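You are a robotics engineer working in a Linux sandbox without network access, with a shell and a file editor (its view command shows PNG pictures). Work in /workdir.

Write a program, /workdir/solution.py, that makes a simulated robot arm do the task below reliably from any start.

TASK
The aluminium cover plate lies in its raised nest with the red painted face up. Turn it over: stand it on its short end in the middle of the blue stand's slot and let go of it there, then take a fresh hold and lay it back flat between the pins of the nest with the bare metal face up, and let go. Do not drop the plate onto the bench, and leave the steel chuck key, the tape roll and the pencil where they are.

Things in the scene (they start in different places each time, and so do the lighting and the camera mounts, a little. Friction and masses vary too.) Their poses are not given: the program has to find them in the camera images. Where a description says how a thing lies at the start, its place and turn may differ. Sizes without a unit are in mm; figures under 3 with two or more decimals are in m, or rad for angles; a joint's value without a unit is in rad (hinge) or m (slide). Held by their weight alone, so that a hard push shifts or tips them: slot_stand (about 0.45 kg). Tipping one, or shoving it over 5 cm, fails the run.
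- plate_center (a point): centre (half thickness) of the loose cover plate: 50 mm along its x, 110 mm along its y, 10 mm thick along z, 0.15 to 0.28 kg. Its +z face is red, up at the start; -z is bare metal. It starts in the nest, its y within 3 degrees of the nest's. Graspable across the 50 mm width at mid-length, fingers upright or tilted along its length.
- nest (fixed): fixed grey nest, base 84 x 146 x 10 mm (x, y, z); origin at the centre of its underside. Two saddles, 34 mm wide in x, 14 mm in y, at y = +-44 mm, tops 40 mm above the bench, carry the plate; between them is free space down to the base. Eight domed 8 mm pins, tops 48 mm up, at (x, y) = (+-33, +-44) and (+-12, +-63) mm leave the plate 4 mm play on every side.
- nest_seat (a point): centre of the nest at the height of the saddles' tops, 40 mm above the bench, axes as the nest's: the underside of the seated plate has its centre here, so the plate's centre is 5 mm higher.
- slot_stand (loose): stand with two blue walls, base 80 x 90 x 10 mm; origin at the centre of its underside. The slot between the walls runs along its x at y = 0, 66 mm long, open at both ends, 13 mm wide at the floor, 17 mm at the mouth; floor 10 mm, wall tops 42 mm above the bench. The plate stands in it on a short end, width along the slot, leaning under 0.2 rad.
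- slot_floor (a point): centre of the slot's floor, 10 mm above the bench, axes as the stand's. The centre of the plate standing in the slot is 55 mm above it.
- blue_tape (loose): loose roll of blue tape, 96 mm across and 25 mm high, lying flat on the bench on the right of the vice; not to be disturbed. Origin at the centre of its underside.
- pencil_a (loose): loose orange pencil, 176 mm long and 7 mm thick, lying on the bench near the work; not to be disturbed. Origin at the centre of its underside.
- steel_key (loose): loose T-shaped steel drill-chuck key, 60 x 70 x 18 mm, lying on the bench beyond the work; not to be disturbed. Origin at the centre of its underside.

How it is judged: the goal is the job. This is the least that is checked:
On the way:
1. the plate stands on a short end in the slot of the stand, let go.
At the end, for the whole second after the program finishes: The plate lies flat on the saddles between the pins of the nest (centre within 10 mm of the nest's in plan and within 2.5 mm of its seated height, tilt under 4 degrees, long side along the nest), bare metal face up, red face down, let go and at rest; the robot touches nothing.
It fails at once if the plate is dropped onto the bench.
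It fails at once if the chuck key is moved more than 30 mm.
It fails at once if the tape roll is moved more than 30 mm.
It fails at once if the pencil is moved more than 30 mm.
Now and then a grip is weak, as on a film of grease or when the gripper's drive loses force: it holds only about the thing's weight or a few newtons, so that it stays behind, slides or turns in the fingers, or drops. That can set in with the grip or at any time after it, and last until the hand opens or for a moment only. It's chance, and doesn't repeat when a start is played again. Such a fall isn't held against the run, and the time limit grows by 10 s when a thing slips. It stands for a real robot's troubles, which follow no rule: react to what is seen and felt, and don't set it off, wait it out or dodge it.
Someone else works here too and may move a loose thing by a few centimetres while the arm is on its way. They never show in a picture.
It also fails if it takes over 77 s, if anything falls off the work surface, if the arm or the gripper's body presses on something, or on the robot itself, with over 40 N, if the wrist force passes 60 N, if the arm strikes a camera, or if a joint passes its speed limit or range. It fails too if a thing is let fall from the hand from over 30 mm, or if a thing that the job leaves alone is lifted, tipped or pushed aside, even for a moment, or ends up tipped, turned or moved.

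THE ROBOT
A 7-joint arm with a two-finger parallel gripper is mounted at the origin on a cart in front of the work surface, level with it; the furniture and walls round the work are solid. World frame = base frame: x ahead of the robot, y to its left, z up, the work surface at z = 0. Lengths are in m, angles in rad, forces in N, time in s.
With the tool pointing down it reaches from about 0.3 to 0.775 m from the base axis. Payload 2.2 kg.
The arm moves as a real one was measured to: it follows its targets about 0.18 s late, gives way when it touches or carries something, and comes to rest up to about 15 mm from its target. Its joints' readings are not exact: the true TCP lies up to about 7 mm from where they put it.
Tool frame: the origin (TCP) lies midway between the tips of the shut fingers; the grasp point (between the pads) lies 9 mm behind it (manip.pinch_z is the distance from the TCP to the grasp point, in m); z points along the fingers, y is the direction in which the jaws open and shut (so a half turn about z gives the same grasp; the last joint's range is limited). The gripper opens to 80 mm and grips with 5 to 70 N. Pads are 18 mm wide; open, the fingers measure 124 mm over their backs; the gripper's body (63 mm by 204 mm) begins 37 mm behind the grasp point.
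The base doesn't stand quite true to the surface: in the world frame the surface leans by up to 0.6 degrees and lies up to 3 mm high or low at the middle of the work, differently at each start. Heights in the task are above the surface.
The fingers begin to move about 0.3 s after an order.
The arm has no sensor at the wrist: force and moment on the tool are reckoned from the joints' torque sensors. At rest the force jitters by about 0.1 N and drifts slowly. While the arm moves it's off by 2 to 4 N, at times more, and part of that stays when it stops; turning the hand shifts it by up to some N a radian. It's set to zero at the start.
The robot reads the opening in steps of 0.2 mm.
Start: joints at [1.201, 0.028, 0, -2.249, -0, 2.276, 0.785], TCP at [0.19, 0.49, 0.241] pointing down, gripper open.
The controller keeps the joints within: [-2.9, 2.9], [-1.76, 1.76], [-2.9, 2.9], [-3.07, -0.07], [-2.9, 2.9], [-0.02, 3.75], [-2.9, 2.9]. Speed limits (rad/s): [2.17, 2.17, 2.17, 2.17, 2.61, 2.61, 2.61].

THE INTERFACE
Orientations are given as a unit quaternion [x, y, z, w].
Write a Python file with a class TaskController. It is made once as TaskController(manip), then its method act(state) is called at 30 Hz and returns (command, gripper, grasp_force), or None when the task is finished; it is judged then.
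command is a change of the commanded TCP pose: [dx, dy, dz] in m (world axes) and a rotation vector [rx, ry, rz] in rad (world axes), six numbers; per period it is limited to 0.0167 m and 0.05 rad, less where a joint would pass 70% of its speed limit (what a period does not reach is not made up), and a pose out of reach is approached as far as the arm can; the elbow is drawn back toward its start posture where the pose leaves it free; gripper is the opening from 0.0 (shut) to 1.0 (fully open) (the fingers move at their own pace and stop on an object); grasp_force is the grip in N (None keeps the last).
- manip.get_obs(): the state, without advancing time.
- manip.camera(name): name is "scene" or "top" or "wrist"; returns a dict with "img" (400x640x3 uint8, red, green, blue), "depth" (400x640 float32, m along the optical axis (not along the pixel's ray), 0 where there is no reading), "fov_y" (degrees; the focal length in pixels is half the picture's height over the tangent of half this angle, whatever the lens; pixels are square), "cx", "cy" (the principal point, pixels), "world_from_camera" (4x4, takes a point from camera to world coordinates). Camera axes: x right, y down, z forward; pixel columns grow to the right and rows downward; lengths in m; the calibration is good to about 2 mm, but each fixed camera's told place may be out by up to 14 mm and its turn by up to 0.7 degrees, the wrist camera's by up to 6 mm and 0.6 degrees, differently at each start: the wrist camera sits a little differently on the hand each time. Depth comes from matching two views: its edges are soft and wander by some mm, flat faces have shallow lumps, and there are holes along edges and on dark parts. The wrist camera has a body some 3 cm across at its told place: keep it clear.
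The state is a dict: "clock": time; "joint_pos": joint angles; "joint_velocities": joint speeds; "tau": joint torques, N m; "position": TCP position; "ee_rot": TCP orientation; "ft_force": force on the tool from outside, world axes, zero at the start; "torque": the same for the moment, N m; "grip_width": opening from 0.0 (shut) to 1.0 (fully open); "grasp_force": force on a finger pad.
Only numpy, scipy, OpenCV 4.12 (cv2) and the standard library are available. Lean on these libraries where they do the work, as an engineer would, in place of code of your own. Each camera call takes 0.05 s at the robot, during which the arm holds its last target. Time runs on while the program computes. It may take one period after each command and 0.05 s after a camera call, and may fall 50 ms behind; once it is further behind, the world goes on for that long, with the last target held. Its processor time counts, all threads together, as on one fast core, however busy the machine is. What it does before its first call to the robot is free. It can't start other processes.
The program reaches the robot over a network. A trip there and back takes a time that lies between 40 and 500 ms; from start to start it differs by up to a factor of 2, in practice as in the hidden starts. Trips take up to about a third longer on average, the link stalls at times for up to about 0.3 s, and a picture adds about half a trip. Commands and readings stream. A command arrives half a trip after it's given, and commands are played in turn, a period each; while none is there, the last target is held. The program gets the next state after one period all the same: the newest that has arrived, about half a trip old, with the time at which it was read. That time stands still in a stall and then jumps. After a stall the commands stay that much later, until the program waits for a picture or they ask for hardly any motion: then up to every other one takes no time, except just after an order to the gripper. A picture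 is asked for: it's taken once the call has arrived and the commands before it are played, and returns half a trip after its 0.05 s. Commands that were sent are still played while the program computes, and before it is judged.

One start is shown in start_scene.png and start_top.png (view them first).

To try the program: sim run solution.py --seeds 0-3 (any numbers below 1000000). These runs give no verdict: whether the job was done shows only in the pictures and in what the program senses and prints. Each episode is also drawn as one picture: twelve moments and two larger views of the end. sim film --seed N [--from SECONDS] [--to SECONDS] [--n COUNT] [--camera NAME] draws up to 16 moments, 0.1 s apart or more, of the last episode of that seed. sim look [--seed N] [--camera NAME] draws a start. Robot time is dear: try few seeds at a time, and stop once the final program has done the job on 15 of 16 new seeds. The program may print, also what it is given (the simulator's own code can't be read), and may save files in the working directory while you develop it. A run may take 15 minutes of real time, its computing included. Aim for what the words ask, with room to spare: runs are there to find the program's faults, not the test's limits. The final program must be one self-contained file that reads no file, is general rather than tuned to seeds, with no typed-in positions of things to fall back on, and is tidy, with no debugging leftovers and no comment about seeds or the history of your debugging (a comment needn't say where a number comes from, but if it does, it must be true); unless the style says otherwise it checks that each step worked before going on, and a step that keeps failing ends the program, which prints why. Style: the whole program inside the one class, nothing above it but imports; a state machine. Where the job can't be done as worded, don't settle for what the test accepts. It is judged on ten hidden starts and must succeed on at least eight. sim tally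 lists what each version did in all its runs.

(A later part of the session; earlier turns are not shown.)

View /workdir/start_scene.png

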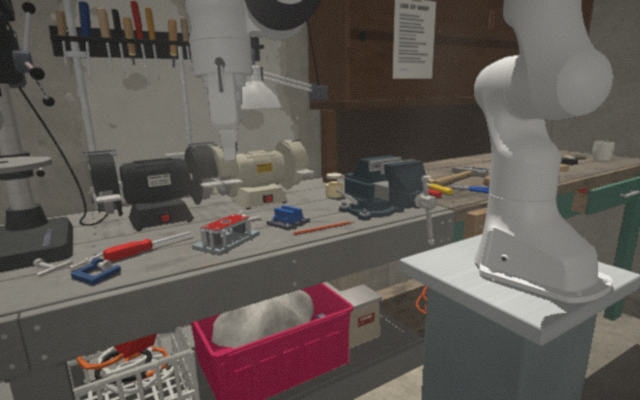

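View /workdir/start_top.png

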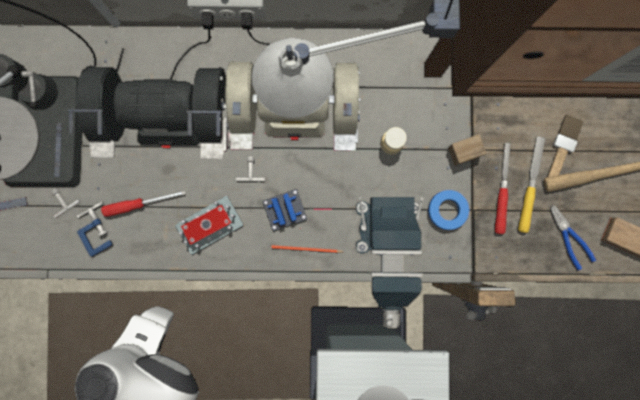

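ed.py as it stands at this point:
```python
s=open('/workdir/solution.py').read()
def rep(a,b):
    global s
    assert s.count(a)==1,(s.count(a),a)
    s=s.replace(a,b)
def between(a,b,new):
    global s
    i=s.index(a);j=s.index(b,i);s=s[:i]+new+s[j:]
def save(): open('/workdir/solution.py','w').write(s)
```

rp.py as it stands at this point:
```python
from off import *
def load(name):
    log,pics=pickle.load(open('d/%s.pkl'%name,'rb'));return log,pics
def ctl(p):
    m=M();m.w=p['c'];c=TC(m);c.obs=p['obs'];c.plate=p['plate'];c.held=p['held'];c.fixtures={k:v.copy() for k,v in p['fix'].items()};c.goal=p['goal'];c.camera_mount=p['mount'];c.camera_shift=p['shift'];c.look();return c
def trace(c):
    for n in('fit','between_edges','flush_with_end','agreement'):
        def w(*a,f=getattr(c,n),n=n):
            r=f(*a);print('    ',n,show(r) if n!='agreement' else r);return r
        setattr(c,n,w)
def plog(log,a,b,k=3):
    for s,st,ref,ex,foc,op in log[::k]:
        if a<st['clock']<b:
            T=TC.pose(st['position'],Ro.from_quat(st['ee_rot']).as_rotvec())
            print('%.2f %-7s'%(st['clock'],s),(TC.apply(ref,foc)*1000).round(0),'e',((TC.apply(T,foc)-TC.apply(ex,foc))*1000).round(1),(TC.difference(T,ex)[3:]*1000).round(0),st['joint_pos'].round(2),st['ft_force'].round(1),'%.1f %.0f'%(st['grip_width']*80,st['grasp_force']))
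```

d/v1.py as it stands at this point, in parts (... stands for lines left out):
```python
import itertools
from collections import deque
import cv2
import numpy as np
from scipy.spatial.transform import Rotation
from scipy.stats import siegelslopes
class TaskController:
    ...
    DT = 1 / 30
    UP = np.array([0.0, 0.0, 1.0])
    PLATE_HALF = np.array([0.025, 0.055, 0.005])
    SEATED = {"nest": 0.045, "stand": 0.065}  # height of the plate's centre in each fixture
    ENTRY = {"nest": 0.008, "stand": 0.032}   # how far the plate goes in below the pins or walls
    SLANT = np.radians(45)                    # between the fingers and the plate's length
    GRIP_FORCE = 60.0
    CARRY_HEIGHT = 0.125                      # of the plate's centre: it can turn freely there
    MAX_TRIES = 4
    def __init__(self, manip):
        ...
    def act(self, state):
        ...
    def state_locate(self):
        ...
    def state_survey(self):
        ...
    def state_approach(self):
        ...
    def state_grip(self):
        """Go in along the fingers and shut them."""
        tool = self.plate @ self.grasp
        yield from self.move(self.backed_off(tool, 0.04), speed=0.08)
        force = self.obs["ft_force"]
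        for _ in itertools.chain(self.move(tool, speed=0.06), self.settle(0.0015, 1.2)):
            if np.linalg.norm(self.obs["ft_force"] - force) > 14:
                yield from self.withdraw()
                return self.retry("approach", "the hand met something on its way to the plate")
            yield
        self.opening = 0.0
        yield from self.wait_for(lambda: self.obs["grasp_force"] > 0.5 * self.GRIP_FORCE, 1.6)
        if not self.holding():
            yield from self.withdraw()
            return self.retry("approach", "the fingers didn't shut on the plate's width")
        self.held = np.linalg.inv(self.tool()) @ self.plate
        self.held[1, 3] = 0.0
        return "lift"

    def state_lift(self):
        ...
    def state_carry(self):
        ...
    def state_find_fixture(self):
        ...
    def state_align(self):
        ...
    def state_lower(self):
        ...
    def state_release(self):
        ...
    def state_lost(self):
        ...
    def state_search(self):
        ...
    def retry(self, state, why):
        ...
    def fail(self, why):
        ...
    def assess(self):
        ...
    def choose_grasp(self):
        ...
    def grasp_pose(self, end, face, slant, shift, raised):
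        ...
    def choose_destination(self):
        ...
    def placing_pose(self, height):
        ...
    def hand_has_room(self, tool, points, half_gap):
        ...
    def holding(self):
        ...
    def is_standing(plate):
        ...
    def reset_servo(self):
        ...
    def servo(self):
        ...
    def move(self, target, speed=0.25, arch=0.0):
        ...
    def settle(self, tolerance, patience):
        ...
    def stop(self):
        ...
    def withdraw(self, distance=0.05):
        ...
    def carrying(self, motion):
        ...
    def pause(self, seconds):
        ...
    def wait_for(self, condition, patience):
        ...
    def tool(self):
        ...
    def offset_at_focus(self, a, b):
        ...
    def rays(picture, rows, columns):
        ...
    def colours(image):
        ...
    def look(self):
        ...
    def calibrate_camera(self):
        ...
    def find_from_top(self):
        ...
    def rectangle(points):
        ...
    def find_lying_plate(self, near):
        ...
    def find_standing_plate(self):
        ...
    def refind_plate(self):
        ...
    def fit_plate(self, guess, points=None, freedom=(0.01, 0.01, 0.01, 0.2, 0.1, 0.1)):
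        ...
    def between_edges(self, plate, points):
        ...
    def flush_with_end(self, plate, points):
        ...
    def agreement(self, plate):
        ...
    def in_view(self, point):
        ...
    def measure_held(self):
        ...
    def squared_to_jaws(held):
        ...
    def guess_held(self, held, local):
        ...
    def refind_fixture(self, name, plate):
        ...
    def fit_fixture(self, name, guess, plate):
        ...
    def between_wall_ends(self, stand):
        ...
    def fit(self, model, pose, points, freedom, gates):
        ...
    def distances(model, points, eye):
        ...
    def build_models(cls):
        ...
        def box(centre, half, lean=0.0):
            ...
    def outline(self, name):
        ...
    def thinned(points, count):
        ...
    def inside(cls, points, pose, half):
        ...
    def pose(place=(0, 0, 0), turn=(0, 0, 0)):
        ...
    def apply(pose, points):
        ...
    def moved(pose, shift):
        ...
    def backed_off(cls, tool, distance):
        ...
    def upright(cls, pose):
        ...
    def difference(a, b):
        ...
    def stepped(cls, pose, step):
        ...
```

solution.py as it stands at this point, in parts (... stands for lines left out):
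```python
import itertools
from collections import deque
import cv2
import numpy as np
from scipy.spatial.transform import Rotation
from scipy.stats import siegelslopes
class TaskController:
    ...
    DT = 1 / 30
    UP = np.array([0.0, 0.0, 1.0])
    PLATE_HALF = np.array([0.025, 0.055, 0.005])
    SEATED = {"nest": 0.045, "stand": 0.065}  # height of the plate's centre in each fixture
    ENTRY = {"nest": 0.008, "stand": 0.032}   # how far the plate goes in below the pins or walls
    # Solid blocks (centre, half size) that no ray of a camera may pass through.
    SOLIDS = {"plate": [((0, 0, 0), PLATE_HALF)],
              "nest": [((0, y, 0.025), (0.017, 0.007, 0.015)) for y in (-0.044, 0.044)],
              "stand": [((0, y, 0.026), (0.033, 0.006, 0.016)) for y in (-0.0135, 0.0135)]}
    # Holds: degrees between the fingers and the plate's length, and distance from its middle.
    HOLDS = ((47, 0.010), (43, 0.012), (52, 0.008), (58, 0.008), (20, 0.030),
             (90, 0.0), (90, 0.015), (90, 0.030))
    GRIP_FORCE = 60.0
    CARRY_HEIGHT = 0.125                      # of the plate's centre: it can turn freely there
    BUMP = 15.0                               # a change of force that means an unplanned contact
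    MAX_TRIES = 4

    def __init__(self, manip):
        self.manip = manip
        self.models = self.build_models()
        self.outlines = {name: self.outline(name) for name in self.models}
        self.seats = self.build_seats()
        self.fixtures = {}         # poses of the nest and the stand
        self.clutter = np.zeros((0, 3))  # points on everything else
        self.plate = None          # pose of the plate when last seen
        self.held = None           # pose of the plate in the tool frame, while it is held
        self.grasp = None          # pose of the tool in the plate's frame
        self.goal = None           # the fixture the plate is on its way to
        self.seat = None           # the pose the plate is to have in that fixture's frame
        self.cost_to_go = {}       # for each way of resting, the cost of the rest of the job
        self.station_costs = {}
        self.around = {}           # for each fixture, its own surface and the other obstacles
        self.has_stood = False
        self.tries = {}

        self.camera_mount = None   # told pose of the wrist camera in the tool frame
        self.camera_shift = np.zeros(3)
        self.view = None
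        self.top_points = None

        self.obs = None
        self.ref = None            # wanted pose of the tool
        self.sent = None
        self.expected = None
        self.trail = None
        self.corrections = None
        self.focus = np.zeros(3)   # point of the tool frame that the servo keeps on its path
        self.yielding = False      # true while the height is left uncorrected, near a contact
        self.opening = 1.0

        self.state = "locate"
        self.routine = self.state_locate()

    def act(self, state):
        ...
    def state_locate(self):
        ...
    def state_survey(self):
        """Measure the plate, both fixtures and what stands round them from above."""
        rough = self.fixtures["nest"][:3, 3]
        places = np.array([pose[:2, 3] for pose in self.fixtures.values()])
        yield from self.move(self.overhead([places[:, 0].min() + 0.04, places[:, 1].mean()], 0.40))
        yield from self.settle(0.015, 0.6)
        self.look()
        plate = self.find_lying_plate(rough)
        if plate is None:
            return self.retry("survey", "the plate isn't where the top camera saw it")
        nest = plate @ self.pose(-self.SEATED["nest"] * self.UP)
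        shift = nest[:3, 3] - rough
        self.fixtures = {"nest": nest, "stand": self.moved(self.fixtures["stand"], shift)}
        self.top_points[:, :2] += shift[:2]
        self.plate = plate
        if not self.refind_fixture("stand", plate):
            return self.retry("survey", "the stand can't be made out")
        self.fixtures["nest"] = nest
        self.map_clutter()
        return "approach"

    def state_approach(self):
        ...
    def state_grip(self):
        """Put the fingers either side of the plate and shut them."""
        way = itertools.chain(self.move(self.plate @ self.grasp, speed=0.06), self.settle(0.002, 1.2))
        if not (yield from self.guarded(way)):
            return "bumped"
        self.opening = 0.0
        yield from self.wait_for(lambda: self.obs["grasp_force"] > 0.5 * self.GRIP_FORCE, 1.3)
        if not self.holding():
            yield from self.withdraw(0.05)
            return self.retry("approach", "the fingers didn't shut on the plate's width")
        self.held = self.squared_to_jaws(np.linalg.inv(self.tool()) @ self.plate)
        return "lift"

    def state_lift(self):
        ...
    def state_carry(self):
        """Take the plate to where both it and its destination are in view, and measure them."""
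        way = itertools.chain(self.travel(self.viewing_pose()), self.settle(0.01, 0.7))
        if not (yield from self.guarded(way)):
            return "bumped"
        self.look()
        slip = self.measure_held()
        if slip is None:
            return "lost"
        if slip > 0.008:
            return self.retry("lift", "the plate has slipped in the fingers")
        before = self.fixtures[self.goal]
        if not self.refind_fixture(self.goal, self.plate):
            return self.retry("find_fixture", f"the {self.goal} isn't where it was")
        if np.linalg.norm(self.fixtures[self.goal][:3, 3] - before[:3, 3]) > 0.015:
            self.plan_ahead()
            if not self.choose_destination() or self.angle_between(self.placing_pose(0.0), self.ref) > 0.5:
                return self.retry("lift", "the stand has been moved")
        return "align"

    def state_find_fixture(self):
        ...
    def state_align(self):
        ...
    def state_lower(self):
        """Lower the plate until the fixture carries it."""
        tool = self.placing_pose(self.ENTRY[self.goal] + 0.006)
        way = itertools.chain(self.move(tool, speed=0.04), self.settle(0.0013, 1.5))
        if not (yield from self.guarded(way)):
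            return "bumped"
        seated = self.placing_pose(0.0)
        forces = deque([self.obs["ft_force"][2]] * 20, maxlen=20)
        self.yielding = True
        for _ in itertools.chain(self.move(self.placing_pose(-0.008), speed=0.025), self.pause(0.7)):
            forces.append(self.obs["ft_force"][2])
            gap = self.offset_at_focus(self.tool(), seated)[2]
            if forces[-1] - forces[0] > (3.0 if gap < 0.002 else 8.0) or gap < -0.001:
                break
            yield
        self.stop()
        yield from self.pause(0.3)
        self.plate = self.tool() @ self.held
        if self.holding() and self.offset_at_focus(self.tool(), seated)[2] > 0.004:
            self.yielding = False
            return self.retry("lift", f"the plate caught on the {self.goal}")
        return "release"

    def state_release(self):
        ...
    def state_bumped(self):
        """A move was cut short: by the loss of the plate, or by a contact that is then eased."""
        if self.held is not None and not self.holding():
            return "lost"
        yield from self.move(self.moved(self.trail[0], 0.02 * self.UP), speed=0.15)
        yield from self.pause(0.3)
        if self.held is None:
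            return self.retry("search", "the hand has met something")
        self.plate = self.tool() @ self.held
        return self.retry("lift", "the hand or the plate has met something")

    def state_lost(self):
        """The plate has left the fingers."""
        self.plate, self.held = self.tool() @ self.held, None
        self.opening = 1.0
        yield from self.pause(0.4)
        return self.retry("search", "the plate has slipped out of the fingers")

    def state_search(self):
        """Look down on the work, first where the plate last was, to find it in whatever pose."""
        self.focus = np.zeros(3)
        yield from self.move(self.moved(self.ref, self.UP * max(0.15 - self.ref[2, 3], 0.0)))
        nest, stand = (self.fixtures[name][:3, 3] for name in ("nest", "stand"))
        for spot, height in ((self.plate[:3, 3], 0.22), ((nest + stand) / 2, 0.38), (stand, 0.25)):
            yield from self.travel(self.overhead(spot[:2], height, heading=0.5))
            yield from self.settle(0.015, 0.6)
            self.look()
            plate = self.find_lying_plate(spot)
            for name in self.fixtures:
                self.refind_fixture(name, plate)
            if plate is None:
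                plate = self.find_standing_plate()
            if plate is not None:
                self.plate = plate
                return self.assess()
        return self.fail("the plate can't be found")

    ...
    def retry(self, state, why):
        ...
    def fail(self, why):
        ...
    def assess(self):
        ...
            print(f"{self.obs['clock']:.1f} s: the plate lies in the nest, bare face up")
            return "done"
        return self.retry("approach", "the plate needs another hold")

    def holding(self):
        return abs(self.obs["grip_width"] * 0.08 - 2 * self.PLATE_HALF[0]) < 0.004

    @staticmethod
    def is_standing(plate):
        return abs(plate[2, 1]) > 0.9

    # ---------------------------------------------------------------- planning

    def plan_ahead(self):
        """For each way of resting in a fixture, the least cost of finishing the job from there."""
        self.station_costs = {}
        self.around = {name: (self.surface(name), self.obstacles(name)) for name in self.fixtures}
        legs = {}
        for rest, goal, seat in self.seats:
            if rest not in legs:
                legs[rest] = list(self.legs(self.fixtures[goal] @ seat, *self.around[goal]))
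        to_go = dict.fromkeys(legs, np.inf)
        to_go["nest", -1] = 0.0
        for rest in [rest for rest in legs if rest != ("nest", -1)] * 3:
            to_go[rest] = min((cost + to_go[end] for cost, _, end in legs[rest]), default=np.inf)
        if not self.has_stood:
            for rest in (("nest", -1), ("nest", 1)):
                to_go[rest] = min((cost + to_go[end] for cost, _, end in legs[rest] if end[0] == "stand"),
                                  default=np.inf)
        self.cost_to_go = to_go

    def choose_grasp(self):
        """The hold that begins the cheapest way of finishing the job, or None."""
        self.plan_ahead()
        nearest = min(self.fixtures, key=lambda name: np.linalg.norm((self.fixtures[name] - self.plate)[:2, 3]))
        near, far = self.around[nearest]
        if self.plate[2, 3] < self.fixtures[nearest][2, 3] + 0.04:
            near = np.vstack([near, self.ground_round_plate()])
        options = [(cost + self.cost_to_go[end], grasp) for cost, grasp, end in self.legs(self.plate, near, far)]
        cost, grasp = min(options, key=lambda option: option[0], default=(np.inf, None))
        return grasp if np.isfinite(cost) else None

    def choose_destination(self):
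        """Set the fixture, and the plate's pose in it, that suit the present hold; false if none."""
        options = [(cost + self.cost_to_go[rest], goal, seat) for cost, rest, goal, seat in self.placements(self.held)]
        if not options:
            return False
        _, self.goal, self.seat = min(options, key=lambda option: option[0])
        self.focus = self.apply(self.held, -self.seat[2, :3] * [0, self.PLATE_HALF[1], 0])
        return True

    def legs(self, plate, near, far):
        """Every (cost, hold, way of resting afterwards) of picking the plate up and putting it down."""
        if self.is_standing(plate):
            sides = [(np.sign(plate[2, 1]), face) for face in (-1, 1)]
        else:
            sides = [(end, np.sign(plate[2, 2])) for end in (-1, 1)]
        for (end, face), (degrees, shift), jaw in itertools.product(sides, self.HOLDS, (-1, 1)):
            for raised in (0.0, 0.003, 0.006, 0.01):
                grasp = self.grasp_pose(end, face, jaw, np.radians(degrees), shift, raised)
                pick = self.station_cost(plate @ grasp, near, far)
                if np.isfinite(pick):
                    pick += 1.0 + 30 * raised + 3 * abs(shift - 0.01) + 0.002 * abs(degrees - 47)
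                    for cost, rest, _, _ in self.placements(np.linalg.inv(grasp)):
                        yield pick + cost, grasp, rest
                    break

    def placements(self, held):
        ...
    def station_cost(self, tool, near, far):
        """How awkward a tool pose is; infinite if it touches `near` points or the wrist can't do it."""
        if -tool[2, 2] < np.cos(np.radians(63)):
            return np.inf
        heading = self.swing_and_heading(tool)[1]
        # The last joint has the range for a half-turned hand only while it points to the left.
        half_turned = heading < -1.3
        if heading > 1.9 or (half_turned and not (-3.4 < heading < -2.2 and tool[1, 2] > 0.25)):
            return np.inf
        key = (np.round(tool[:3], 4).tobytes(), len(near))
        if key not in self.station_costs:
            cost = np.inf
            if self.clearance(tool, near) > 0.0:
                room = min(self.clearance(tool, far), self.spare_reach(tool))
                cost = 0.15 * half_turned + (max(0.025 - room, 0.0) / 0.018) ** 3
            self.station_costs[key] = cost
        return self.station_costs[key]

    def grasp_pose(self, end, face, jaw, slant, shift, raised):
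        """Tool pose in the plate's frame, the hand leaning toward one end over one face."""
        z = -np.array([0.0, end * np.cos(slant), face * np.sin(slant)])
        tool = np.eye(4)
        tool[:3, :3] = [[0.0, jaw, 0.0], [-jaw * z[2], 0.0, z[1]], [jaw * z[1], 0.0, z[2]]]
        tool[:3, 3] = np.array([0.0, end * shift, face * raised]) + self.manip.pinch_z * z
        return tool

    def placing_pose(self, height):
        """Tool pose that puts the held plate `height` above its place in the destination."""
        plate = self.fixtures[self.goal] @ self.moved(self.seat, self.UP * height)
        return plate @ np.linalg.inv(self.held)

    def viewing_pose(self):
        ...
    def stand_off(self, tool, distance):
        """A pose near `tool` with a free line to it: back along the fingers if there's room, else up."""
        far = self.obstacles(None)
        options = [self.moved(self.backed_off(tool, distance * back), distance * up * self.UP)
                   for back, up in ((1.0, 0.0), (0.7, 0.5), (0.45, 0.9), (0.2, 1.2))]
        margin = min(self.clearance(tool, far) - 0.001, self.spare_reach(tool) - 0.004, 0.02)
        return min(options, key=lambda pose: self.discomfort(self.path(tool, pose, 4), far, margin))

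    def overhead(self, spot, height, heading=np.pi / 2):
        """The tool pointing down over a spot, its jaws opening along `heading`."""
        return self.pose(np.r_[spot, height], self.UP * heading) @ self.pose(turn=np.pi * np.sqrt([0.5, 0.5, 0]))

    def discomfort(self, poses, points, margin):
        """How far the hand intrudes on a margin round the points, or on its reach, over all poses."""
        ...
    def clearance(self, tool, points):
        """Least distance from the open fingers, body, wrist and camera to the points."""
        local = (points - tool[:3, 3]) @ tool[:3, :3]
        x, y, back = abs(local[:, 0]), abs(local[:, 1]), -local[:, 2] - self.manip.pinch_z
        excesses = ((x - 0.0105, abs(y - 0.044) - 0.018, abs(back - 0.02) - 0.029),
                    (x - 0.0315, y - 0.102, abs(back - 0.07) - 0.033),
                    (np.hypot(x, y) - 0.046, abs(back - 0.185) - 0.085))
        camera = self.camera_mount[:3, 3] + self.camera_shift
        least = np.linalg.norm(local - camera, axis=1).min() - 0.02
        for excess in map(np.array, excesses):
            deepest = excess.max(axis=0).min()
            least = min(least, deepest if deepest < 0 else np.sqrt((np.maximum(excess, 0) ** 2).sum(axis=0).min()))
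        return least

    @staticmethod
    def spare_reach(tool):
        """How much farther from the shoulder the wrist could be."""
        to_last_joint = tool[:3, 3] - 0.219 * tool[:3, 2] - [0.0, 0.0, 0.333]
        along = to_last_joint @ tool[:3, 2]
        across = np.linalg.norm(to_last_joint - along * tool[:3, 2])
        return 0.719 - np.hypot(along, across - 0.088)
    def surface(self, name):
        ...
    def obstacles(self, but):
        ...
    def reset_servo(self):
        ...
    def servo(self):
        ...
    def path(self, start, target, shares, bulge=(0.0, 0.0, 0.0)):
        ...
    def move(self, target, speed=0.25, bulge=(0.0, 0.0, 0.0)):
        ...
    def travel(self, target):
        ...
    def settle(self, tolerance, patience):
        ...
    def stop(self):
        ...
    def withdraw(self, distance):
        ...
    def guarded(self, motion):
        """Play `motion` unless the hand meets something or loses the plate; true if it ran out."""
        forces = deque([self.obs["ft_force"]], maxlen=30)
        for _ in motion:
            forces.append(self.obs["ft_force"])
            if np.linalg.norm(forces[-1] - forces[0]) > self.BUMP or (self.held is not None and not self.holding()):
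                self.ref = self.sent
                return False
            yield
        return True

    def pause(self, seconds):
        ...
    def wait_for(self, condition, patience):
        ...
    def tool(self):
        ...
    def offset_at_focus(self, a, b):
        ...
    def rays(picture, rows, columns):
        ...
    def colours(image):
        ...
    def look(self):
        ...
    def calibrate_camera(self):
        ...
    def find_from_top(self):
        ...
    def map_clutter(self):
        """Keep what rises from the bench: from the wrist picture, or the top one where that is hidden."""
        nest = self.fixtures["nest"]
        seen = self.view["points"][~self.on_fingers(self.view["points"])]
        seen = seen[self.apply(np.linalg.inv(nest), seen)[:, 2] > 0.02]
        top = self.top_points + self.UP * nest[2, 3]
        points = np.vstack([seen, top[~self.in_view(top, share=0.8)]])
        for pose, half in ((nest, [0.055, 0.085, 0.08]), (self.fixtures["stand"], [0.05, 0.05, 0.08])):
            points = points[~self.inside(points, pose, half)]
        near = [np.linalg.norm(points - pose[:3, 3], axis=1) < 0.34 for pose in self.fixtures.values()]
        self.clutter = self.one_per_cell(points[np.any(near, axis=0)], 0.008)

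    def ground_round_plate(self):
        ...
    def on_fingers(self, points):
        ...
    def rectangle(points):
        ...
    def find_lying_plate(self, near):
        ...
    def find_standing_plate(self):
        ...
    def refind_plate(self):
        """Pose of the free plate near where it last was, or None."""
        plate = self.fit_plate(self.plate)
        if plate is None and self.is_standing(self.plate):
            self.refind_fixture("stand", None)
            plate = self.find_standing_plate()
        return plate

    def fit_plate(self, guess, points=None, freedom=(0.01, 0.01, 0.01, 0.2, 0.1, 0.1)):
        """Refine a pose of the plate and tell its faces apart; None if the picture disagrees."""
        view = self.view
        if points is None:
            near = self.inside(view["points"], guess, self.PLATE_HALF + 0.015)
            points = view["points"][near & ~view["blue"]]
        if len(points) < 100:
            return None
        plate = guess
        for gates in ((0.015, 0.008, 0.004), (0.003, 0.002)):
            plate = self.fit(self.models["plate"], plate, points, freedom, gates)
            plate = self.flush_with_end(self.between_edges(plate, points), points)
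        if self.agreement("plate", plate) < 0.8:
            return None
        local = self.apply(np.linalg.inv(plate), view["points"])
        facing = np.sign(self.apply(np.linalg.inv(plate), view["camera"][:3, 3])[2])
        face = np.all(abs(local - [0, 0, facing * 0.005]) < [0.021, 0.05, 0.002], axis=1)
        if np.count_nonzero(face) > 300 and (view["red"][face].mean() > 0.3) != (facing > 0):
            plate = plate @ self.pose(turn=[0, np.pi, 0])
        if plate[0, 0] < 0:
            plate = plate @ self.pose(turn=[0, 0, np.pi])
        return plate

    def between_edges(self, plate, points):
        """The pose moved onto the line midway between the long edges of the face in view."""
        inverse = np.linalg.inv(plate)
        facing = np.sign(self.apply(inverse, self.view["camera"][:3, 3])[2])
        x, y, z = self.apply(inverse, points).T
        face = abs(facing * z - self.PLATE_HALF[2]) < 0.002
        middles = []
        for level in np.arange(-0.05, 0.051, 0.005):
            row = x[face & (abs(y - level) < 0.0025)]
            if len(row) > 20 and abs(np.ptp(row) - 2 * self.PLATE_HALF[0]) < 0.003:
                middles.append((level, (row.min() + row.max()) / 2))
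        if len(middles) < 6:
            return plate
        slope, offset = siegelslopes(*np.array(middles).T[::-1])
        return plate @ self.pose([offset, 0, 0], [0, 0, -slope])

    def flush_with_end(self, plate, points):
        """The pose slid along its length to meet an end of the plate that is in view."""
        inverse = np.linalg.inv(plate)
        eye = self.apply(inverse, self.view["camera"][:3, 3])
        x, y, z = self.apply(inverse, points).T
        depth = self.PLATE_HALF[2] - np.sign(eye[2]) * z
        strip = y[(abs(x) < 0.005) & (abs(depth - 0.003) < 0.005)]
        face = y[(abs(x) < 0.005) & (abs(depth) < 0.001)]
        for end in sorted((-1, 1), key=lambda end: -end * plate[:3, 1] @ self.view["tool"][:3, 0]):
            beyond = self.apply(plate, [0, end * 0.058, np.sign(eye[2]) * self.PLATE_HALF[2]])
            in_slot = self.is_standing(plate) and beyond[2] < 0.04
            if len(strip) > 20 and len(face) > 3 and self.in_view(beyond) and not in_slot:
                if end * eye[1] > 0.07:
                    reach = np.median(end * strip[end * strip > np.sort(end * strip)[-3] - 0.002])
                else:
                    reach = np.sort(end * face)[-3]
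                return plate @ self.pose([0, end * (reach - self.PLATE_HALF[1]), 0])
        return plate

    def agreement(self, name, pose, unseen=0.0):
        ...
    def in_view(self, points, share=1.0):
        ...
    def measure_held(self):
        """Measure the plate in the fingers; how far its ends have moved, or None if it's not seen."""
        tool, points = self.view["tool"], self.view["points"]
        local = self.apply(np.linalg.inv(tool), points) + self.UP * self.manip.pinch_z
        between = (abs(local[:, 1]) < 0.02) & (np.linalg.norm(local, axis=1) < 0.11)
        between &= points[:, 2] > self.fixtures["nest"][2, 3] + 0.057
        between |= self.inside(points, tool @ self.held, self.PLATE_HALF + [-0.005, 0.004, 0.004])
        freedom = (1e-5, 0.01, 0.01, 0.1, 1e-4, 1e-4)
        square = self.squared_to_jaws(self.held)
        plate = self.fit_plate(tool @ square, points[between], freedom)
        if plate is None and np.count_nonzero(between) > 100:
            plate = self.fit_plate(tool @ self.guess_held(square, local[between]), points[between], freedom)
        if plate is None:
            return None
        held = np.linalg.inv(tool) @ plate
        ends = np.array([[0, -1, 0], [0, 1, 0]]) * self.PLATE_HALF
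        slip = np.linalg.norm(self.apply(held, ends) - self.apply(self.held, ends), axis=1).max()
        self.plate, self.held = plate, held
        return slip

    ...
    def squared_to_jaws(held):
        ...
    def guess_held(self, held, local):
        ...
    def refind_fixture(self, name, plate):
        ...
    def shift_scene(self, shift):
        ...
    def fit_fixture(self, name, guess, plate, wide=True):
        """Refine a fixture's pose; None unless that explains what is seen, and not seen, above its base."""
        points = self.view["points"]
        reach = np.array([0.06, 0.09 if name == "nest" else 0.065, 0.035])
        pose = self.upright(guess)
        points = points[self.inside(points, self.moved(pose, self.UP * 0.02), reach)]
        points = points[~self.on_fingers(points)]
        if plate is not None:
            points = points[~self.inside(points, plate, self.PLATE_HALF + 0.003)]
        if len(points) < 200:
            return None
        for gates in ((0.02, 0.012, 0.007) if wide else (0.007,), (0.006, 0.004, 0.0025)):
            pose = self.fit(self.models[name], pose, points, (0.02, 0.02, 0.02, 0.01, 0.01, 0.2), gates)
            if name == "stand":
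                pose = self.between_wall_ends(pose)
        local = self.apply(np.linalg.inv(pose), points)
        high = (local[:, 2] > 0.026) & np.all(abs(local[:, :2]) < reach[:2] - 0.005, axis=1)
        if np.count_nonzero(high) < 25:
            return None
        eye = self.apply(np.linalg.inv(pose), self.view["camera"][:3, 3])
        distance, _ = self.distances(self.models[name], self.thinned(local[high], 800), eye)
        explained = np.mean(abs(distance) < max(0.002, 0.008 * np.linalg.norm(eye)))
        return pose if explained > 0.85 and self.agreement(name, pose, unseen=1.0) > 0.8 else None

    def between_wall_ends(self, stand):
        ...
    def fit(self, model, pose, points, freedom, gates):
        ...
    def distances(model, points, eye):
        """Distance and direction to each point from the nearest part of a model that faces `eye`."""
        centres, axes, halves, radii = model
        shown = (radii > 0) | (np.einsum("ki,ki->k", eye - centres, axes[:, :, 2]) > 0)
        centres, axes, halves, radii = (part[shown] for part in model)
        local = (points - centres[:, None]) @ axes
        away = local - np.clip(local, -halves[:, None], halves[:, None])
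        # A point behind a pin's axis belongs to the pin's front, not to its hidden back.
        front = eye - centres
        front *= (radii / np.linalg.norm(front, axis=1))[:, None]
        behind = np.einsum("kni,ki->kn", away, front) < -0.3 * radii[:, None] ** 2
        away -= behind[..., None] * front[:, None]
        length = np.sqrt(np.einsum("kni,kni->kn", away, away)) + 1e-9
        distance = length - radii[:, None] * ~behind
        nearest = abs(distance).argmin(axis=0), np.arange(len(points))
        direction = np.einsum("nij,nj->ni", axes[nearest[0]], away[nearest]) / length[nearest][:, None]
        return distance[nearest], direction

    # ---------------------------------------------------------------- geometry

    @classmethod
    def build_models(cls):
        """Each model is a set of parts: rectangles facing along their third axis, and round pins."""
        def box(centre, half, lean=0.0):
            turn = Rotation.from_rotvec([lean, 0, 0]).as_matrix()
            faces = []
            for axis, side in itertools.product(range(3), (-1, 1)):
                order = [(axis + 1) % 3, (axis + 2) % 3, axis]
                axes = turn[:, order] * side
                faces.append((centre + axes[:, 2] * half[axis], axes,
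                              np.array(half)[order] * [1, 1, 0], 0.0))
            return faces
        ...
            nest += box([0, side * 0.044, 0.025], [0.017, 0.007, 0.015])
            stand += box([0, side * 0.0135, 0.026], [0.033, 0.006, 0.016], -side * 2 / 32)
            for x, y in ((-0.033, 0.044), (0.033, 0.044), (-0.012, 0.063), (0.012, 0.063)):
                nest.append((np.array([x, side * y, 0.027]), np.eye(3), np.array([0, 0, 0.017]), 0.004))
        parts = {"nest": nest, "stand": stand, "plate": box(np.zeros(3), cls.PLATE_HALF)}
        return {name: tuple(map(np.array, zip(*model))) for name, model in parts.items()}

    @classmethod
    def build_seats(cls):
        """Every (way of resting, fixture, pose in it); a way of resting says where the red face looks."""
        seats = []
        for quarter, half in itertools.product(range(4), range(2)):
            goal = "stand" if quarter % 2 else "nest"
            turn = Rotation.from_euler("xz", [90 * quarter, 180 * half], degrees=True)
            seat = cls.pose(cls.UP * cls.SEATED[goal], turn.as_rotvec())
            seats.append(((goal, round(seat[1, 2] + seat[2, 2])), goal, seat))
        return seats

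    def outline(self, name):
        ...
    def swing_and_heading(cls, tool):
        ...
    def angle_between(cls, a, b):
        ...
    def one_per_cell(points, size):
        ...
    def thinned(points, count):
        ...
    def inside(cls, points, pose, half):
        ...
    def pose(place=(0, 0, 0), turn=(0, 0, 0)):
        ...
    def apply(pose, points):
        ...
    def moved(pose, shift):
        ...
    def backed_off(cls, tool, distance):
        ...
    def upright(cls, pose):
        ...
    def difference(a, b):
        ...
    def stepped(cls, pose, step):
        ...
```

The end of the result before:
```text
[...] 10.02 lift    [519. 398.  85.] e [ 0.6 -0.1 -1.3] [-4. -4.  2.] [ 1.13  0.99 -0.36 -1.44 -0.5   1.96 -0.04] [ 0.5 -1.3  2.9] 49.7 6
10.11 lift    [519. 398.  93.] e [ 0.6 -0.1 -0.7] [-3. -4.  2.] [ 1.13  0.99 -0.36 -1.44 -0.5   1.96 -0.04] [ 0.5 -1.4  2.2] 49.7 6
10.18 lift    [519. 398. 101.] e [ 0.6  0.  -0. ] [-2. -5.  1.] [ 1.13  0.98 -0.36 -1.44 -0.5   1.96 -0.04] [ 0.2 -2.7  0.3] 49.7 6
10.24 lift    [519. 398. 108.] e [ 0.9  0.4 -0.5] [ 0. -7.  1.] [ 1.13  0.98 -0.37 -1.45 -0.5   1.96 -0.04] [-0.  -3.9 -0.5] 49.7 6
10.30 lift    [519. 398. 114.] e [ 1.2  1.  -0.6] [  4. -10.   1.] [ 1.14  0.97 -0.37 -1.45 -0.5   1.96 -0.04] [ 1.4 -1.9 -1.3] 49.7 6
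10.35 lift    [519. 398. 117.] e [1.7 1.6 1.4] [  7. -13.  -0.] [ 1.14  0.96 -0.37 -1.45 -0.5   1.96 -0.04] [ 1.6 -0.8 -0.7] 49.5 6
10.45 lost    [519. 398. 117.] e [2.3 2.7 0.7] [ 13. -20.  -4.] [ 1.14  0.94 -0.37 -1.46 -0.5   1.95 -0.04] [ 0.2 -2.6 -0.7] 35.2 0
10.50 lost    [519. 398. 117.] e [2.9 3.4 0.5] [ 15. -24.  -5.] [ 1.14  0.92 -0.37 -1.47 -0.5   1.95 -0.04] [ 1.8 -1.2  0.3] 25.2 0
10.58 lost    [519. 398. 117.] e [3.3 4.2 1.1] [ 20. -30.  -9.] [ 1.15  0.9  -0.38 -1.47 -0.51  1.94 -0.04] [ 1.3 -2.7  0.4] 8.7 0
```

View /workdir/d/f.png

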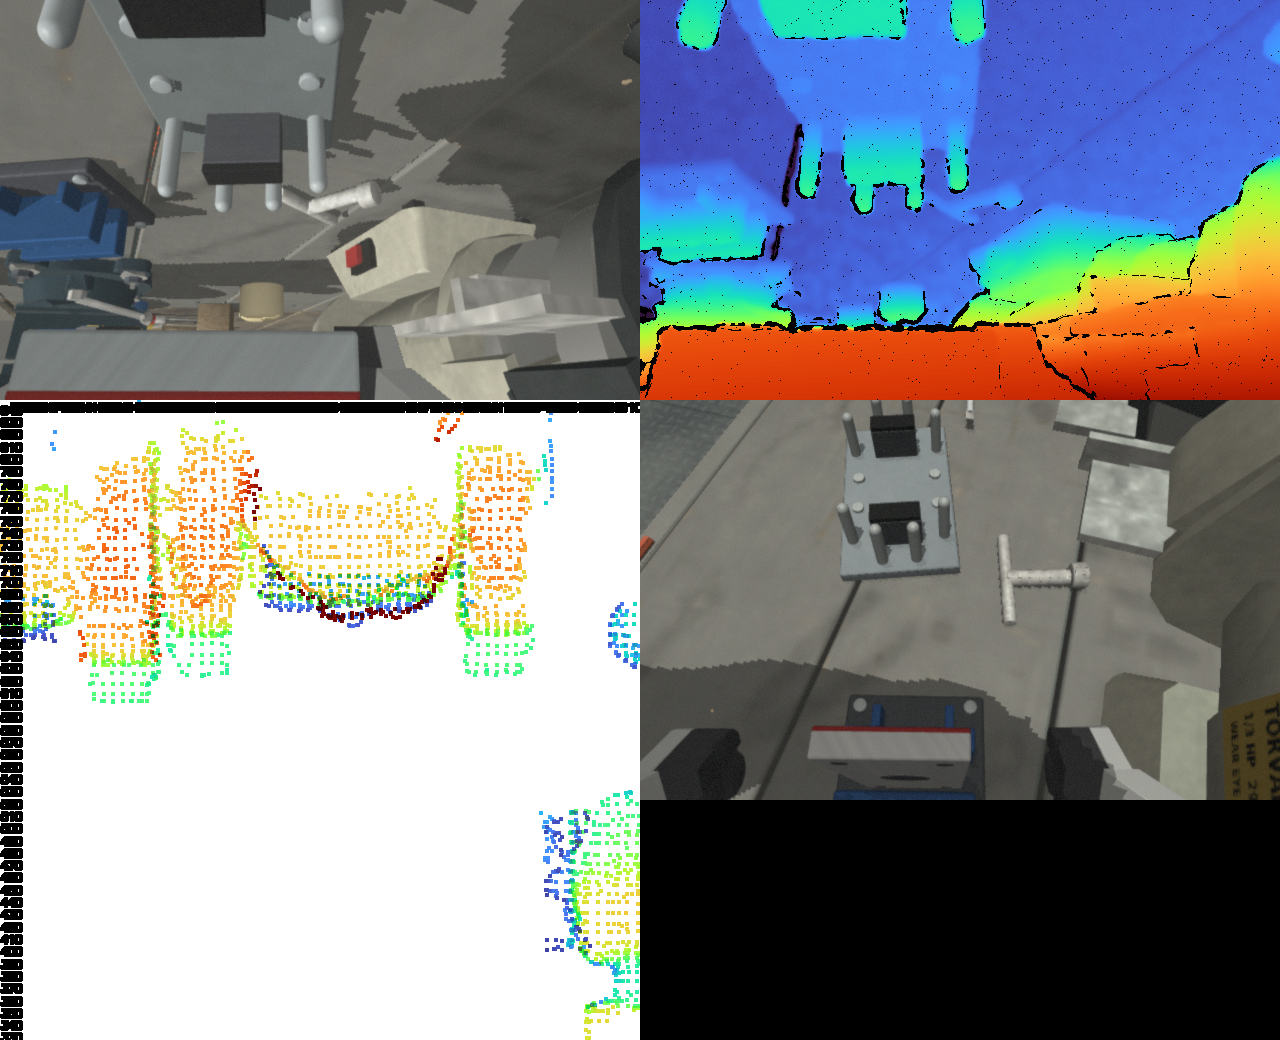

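```bash
cd /workdir; python3 - <<'E'
from ed import *
between('''        excesses = ((x - 0.0105''','''    @staticmethod
    def spare_reach''','''        # Each part is a core, given by how far the points lie outside it along its axes, and a skin.
        parts = (((x - 0.0105, abs(y - 0.044) - 0.018, abs(back - 0.02) - 0.029), 0.0),
                 ((x - 0.015, y - 0.095, abs(back - 0.077) - 0.032), 0.008),
                 ((np.hypot(x, y) - 0.046, abs(back - 0.19) - 0.085), 0.0),
                 ((np.hypot(local[:, 0] - 0.045, local[:, 1] - 0.05) - 0.032, abs(back - 0.135) - 0.025), 0.0))
        camera = self.camera_mount[:3, 3] + self.camera_shift
        least = np.linalg.norm(local - camera, axis=1).min() - 0.02
        for outside, skin in parts:
            outside = np.array(outside)
            distance = np.sqrt((np.maximum(outside, 0) ** 2).sum(axis=0).min()) + min(outside.max(axis=0).min(), 0)
            least = min(least, distance - skin)
        return least

''')
between('''        heading = self.swing_and_heading(tool)[1]
        # The last''','''    def grasp_pose''','''        heading = self.swing_and_heading(tool)[1]
        last_joint = np.arctan2(tool[1, 3], tool[0, 3]) - np.pi / 4 - heading - 1.2 * tool[1, 2]  # roughly
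        if abs(last_joint) > 2.65:
            return np.inf
        key = (np.round(tool[:3], 4).tobytes(), len(near))
        if key not in self.station_costs:
            cost = np.inf
            fit = self.clearance(tool, near)
            if fit > -0.002:
                room = min(self.clearance(tool, far), self.spare_reach(tool))
                cost = (max(0.002 - fit, 0.0) / 0.003) ** 2 + (max(0.022 - room, 0.0) / 0.014) ** 3
                cost += 0.15 * (heading < -1.3) + 3.0 * sum(self.alike(tool, pose) for pose in self.blocked)
            self.station_costs[key] = cost
        return self.station_costs[key]

''')
between('''        if -tool[2, 2] < np.cos''','''            return np.inf''','''        if -tool[2, 2] < np.cos(np.radians(63)):
''')
rep('''                if np.isfinite(pick):
                    pick += 1.0 + 30 * raised + 3 * abs(shift - 0.01) + 0.002 * abs(degrees - 47)
''','''                if np.isfinite(pick) and (self.clearance(plate @ grasp, near) > 0.001 or raised == 0.011):
                    edge_on = abs(self.apply(grasp, self.camera_mount[:3, 3] + self.camera_shift)[2]) < 0.011
                    pick += 1.0 + 30 * raised + 3 * abs(shift - 0.01) + 0.002 * abs(degrees - 47) + 0.4 * edge_on
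''')
rep("(0.0, 0.003, 0.006, 0.01):","(0.0, 0.003, 0.007, 0.011):")
rep('''                if np.isfinite(pick) and (self.clearance(plate @ grasp, near) > 0.001 or raised == 0.011):
''','''                if np.isfinite(pick):
''')
rep('''                        yield pick + cost, grasp, rest
                    break
''','''                        yield pick + cost, grasp, rest
                    if self.clearance(plate @ grasp, near) > 0.002:
                        break
''')
rep('''        options = [(cost + self.cost_to_go[end], grasp) for cost, grasp, end in self.legs(self.plate, near, far)]
        cost, grasp = min(options, key=lambda option: option[0], default=(np.inf, None))
''','''        options = [(cost + self.cost_to_go[end], grasp, end) for cost, grasp, end in self.legs(self.plate, near, far)]
        cost, grasp, self.planned = min(options, key=lambda option: option[0], default=(np.inf, None, None))
''')
rep('''        options = [(cost + self.cost_to_go[rest], goal, seat) for cost, rest, goal, seat in self.placements(self.held)]
''','''        options = [((cost + self.cost_to_go[rest]) * (0.3 if rest == self.planned else 1.0), goal, seat)
                   for cost, rest, goal, seat in self.placements(self.held)]
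''')
rep("        self.station_costs = {}\n        self.around = {} ","        self.planned = None        # the way of resting that the present hold was chosen for\n        self.blocked = []          # tool poses on the way to which the hand met something\n        self.station_costs = {}\n        self.around = {} ")
rep("(20, 0.030),\n","(20, 0.032), (8, 0.038),\n")
rep('''        held = np.linalg.inv(tool) @ plate
''','''        if plate[:3, 0] @ (tool @ self.held)[:3, 0] < 0:
            plate = plate @ self.pose(turn=[0, 0, np.pi])
        held = np.linalg.inv(tool) @ plate
''')
rep('''        if plate[0, 0] < 0:
            plate = plate @ self.pose(turn=[0, 0, np.pi])
        return plate
''','''        return plate
''')
rep('''        plate = self.fit_plate(tool @ square, points[between], freedom)
        if plate is None and''','''        edge_on = abs(self.apply(np.linalg.inv(tool @ square), self.view["camera"][:3, 3])[2]) < 0.008
        plate = self.fit_plate(tool @ square, points[between], (1e-5, 0.01, 0.01, 1e-4, 1e-4, 1e-4) if edge_on else freedom)
        if plate is None and''')
rep('''        centres, axes, halves, radii = (part[shown]''','''        shown[0] |= not shown.any()
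        centres, axes, halves, radii = (part[shown]''')
rep('''        for end in sorted((-1, 1), key=lambda end: -end * plate[:3, 1] @ self.view["tool"][:3, 0]):
            beyond = self.apply(plate, [0, end * 0.058, np.sign(eye[2]) * self.PLATE_HALF[2]])
''','''        for end in sorted((-1, 1), key=lambda end: -end * plate[:3, 1] @ self.view["tool"][:3, 0]):
            head_on = end * eye[1] > 0.07
            beyond = self.apply(plate, [0, end * 0.058, 0.0 if head_on else np.sign(eye[2]) * self.PLATE_HALF[2]])
''')
between("            if len(strip) > 20 and len(face)","                return plate @",'''            if len(strip if head_on else face) > 20 and self.in_view(beyond) and not in_slot:
                if head_on:
                    reach = np.median(end * strip[end * strip > np.sort(end * strip)[-3] - 0.002])
                else:
                    reach = np.sort(end * face)[-3]
''')
rep("max(0.002, 0.008 * np.linalg.norm(eye)))","max(0.002, 0.03 * eye @ eye))")
rep('''        if len(points) < 200:
            return None
        for gates in ((0.02''','''        # From far off the nest's thin pins are too smeared to place it by.
        if len(points) < 200 or (name == "nest" and np.linalg.norm((pose - self.view["camera"])[:3, 3]) > 0.36):
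            return None
        for gates in ((0.02''')
rep("near = [np.linalg.norm(points - pose[:3, 3], axis=1) < 0.34 for pose in self.fixtures.values()]",
    "near = [np.linalg.norm((points - pose[:3, 3]) * [1, 1, 0.4], axis=1) < 0.3 for pose in self.fixtures.values()]")
# survey, search and bumps
rep('''        yield from self.move(self.overhead([places[:, 0].min() + 0.04, places[:, 1].mean()], 0.40))
''','''        yield from self.move(self.overhead([places[:, 0].min() + 0.03, places[:, 1].mean()], 0.40, np.pi / 2))
''')
rep("def overhead(self, spot, height, heading=np.pi / 2):","def overhead(self, spot, height, heading):")
rep('''            yield from self.travel(self.overhead(spot[:2], height, heading=0.5))
''','''            options = [self.overhead(spot[:2] + offset, height, heading) for offset, heading in
                       (([-0.02, 0.03], 0.5), ([-0.07, 0.03], 0.5), ([-0.09, 0.0], 1.4))]
            yield from self.travel(min(options, key=lambda pose: self.discomfort([pose], self.clutter, 0.05)))
''')
between('''        yield from self.move(self.moved(self.trail[0]''','''    def state_lost''','''        yield from self.move(self.moved(self.trail[0], 0.01 * self.push / np.linalg.norm(self.push)), speed=0.15)
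        yield from self.pause(0.3)
        if self.held is None:
            self.blocked.append(self.plate @ self.grasp)
            yield from self.move(self.moved(self.ref, self.UP * max(0.14 - self.ref[2, 3], 0.0)), speed=0.12)
            return self.retry("approach", "the hand has met something")
        self.plate = self.tool() @ self.held
        return self.retry("lift", "the hand or the plate has met something")

''')
rep('''            if np.linalg.norm(forces[-1] - forces[0]) > self.BUMP or (self.held is not None and not self.holding()):
                self.ref = self.sent
''','''            self.push = forces[-1] - forces[0]
            if np.linalg.norm(self.push) > self.BUMP or (self.held is not None and not self.holding()):
''')
rep("BUMP = 15.0 ","BUMP = 13.0 ")
rep("        self.opening = 1.0\n\n        self.state =","        self.push = np.zeros(3)    # change of the outside force over the last second\n        self.opening = 1.0\n\n        self.state =")
rep('''            if not self.choose_destination() or self.angle_between(self.placing_pose(0.0), self.ref) > 0.5:
''','''            if not self.choose_destination() or self.angle_between(self.placing_pose(0.0), self.ref) > 0.6:
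''')
rep('''    @staticmethod
    def one_per_cell''','''    @classmethod
    def alike(cls, a, b):
        return np.linalg.norm((a - b)[:3, 3]) < 0.025 and cls.angle_between(a, b) < 0.3

    @staticmethod
    def one_per_cell''')
rep('''        if not self.holding():
            yield from self.withdraw(0.05)
            return self.retry("approach", "the fingers didn't shut on the plate's width")
''','''        if not self.holding() or self.obs["grasp_force"] < 0.25 * self.GRIP_FORCE:
            yield from self.withdraw(0.05)
            return self.retry("approach", "the fingers didn't get a firm hold across the plate")
''')
rep("0.5 * self.GRIP_FORCE, 1.3)","0.5 * self.GRIP_FORCE, 1.6)")
rep("speed=0.06), self.settle(0.002, 1.2)","speed=0.07), self.settle(0.002, 1.0)")
rep("self.placing_pose(-0.008), speed=0.025","self.placing_pose(-0.008), speed=0.03")
save()
E
cat > t3.py <<'E'
from rp import *
log,pics=load('r_374749')
def T_at(log,a):
    s,st,*_=min(log,key=lambda l:abs(l[1]['clock']-a));return TC.pose(st['position'],Ro.from_quat(st['ee_rot']).as_rotvec())
c=ctl(pics[9]);print('101 contact',[round(1000*c.clearance(T_at(log,a),pics[9]['clutter'])) for a in(26.5,26.7,26.8,26.9,27.1)])
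print('101 free nB',round(1000*c.clearance(T_at(log,9.),pics[4]['clutter'])),'sA',round(1000*c.clearance(T_at(log,19.5),pics[7]['clutter'])))
log,pics=load('r_377197');c=ctl(pics[6]);trace(c);print(show(c.held));print(c.measure_held(),show(c.held))
E
python3 t3.py; OMP_NUM_THREADS=1 python3 t1.py | tail -n +7 | awk 'gsub(/\|/,"|")>2 || /\((-|[0-9]\)|1[0-2]\))/'
```

```text
101 contact [-1, -2, -3, -2, -2]
101 free nB -8 sA 12
[-8.1  0.  -0.1] rot [-132.8    0.    90. ]
     fit [524.9 400.7 118.3] rot [-0.2 -3.5 24.8]
     between_edges [524.9 400.7 118.3] rot [-0.2 -3.5 24.8]
     flush_with_end [524.9 400.8 118.3] rot [-0.2 -3.5 24.8]
     fit [524.9 400.7 119.1] rot [-0.2 -3.5 24.8]
     between_edges [524.9 400.7 119.1] rot [-0.2 -3.5 24.8]
     flush_with_end [524.9 400.7 119.1] rot [-0.2 -3.5 24.8]
     agreement 0.9634340222575517
0.0030810266785436503 [-5.3  0.   1.2] rot [-132.8   -0.    90. ]
101 n-46(-2)>s+44(13) | s-42(0)>n+48(32) |  0.20
109 n-46(6)>s+44(25) | s-51(40)>n+39(43) |  0.22
114 n-42(15)>s+48(26) | s-42'(8)>n-46(14) |  0.26
115 n+40(31)>s-51(37) | s+48(44)>s-46'(19) | s-51(37)>n+40(31) |  0.40
116 n-41(69)>s+48(63) | s-42'(11)>n-45(63) |  0.27
118 n-46(7)>s+45(34) | s-50(47)>n+39(19) |  0.23
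124 n+40(60)>s-51(43) | s+44(45)>s-42'(21) | s-51(43)>n+40(60) |  0.36
129 n-41(22)>s+48(48) | s-51(11)>n+40(83) |  0.24
130 n-31(6)>s+59(19) | s-51(54)>n+39(38) |  0.22
133 n-31(22)>s+60(42) | s-18'(19)>s+22(35) | s+60(42)>n-31(22) |  0.39
134 n+39(48)>s-51(43) | s+21(82)>s-19'(61) | s-51(43)>n+39(48) |  0.32
140 n-46(7)>s+44(48) | s-42'(67)>n-46(7) |  0.21
141 n-46(55)>s+44(9) | s-51(21)>n+39(68) |  0.22
146 n-31(3)>s+59(72) | s-57'(28)>n-31(3) |  0.27
147 n-46(46)>s-42'(16) | s+21(32)>s-19'(22) | s-42'(16)>n-46(46) |  0.34
151 n+39(19)>s-50(41) | s+22(88)>s-18'(63) | s-50(41)>n+39(19) |  0.41
158 n+48(45)>s-41(-7) | s+10(21)>s-6'(23) | s-41(-7)>n+48(45) |  0.36
```

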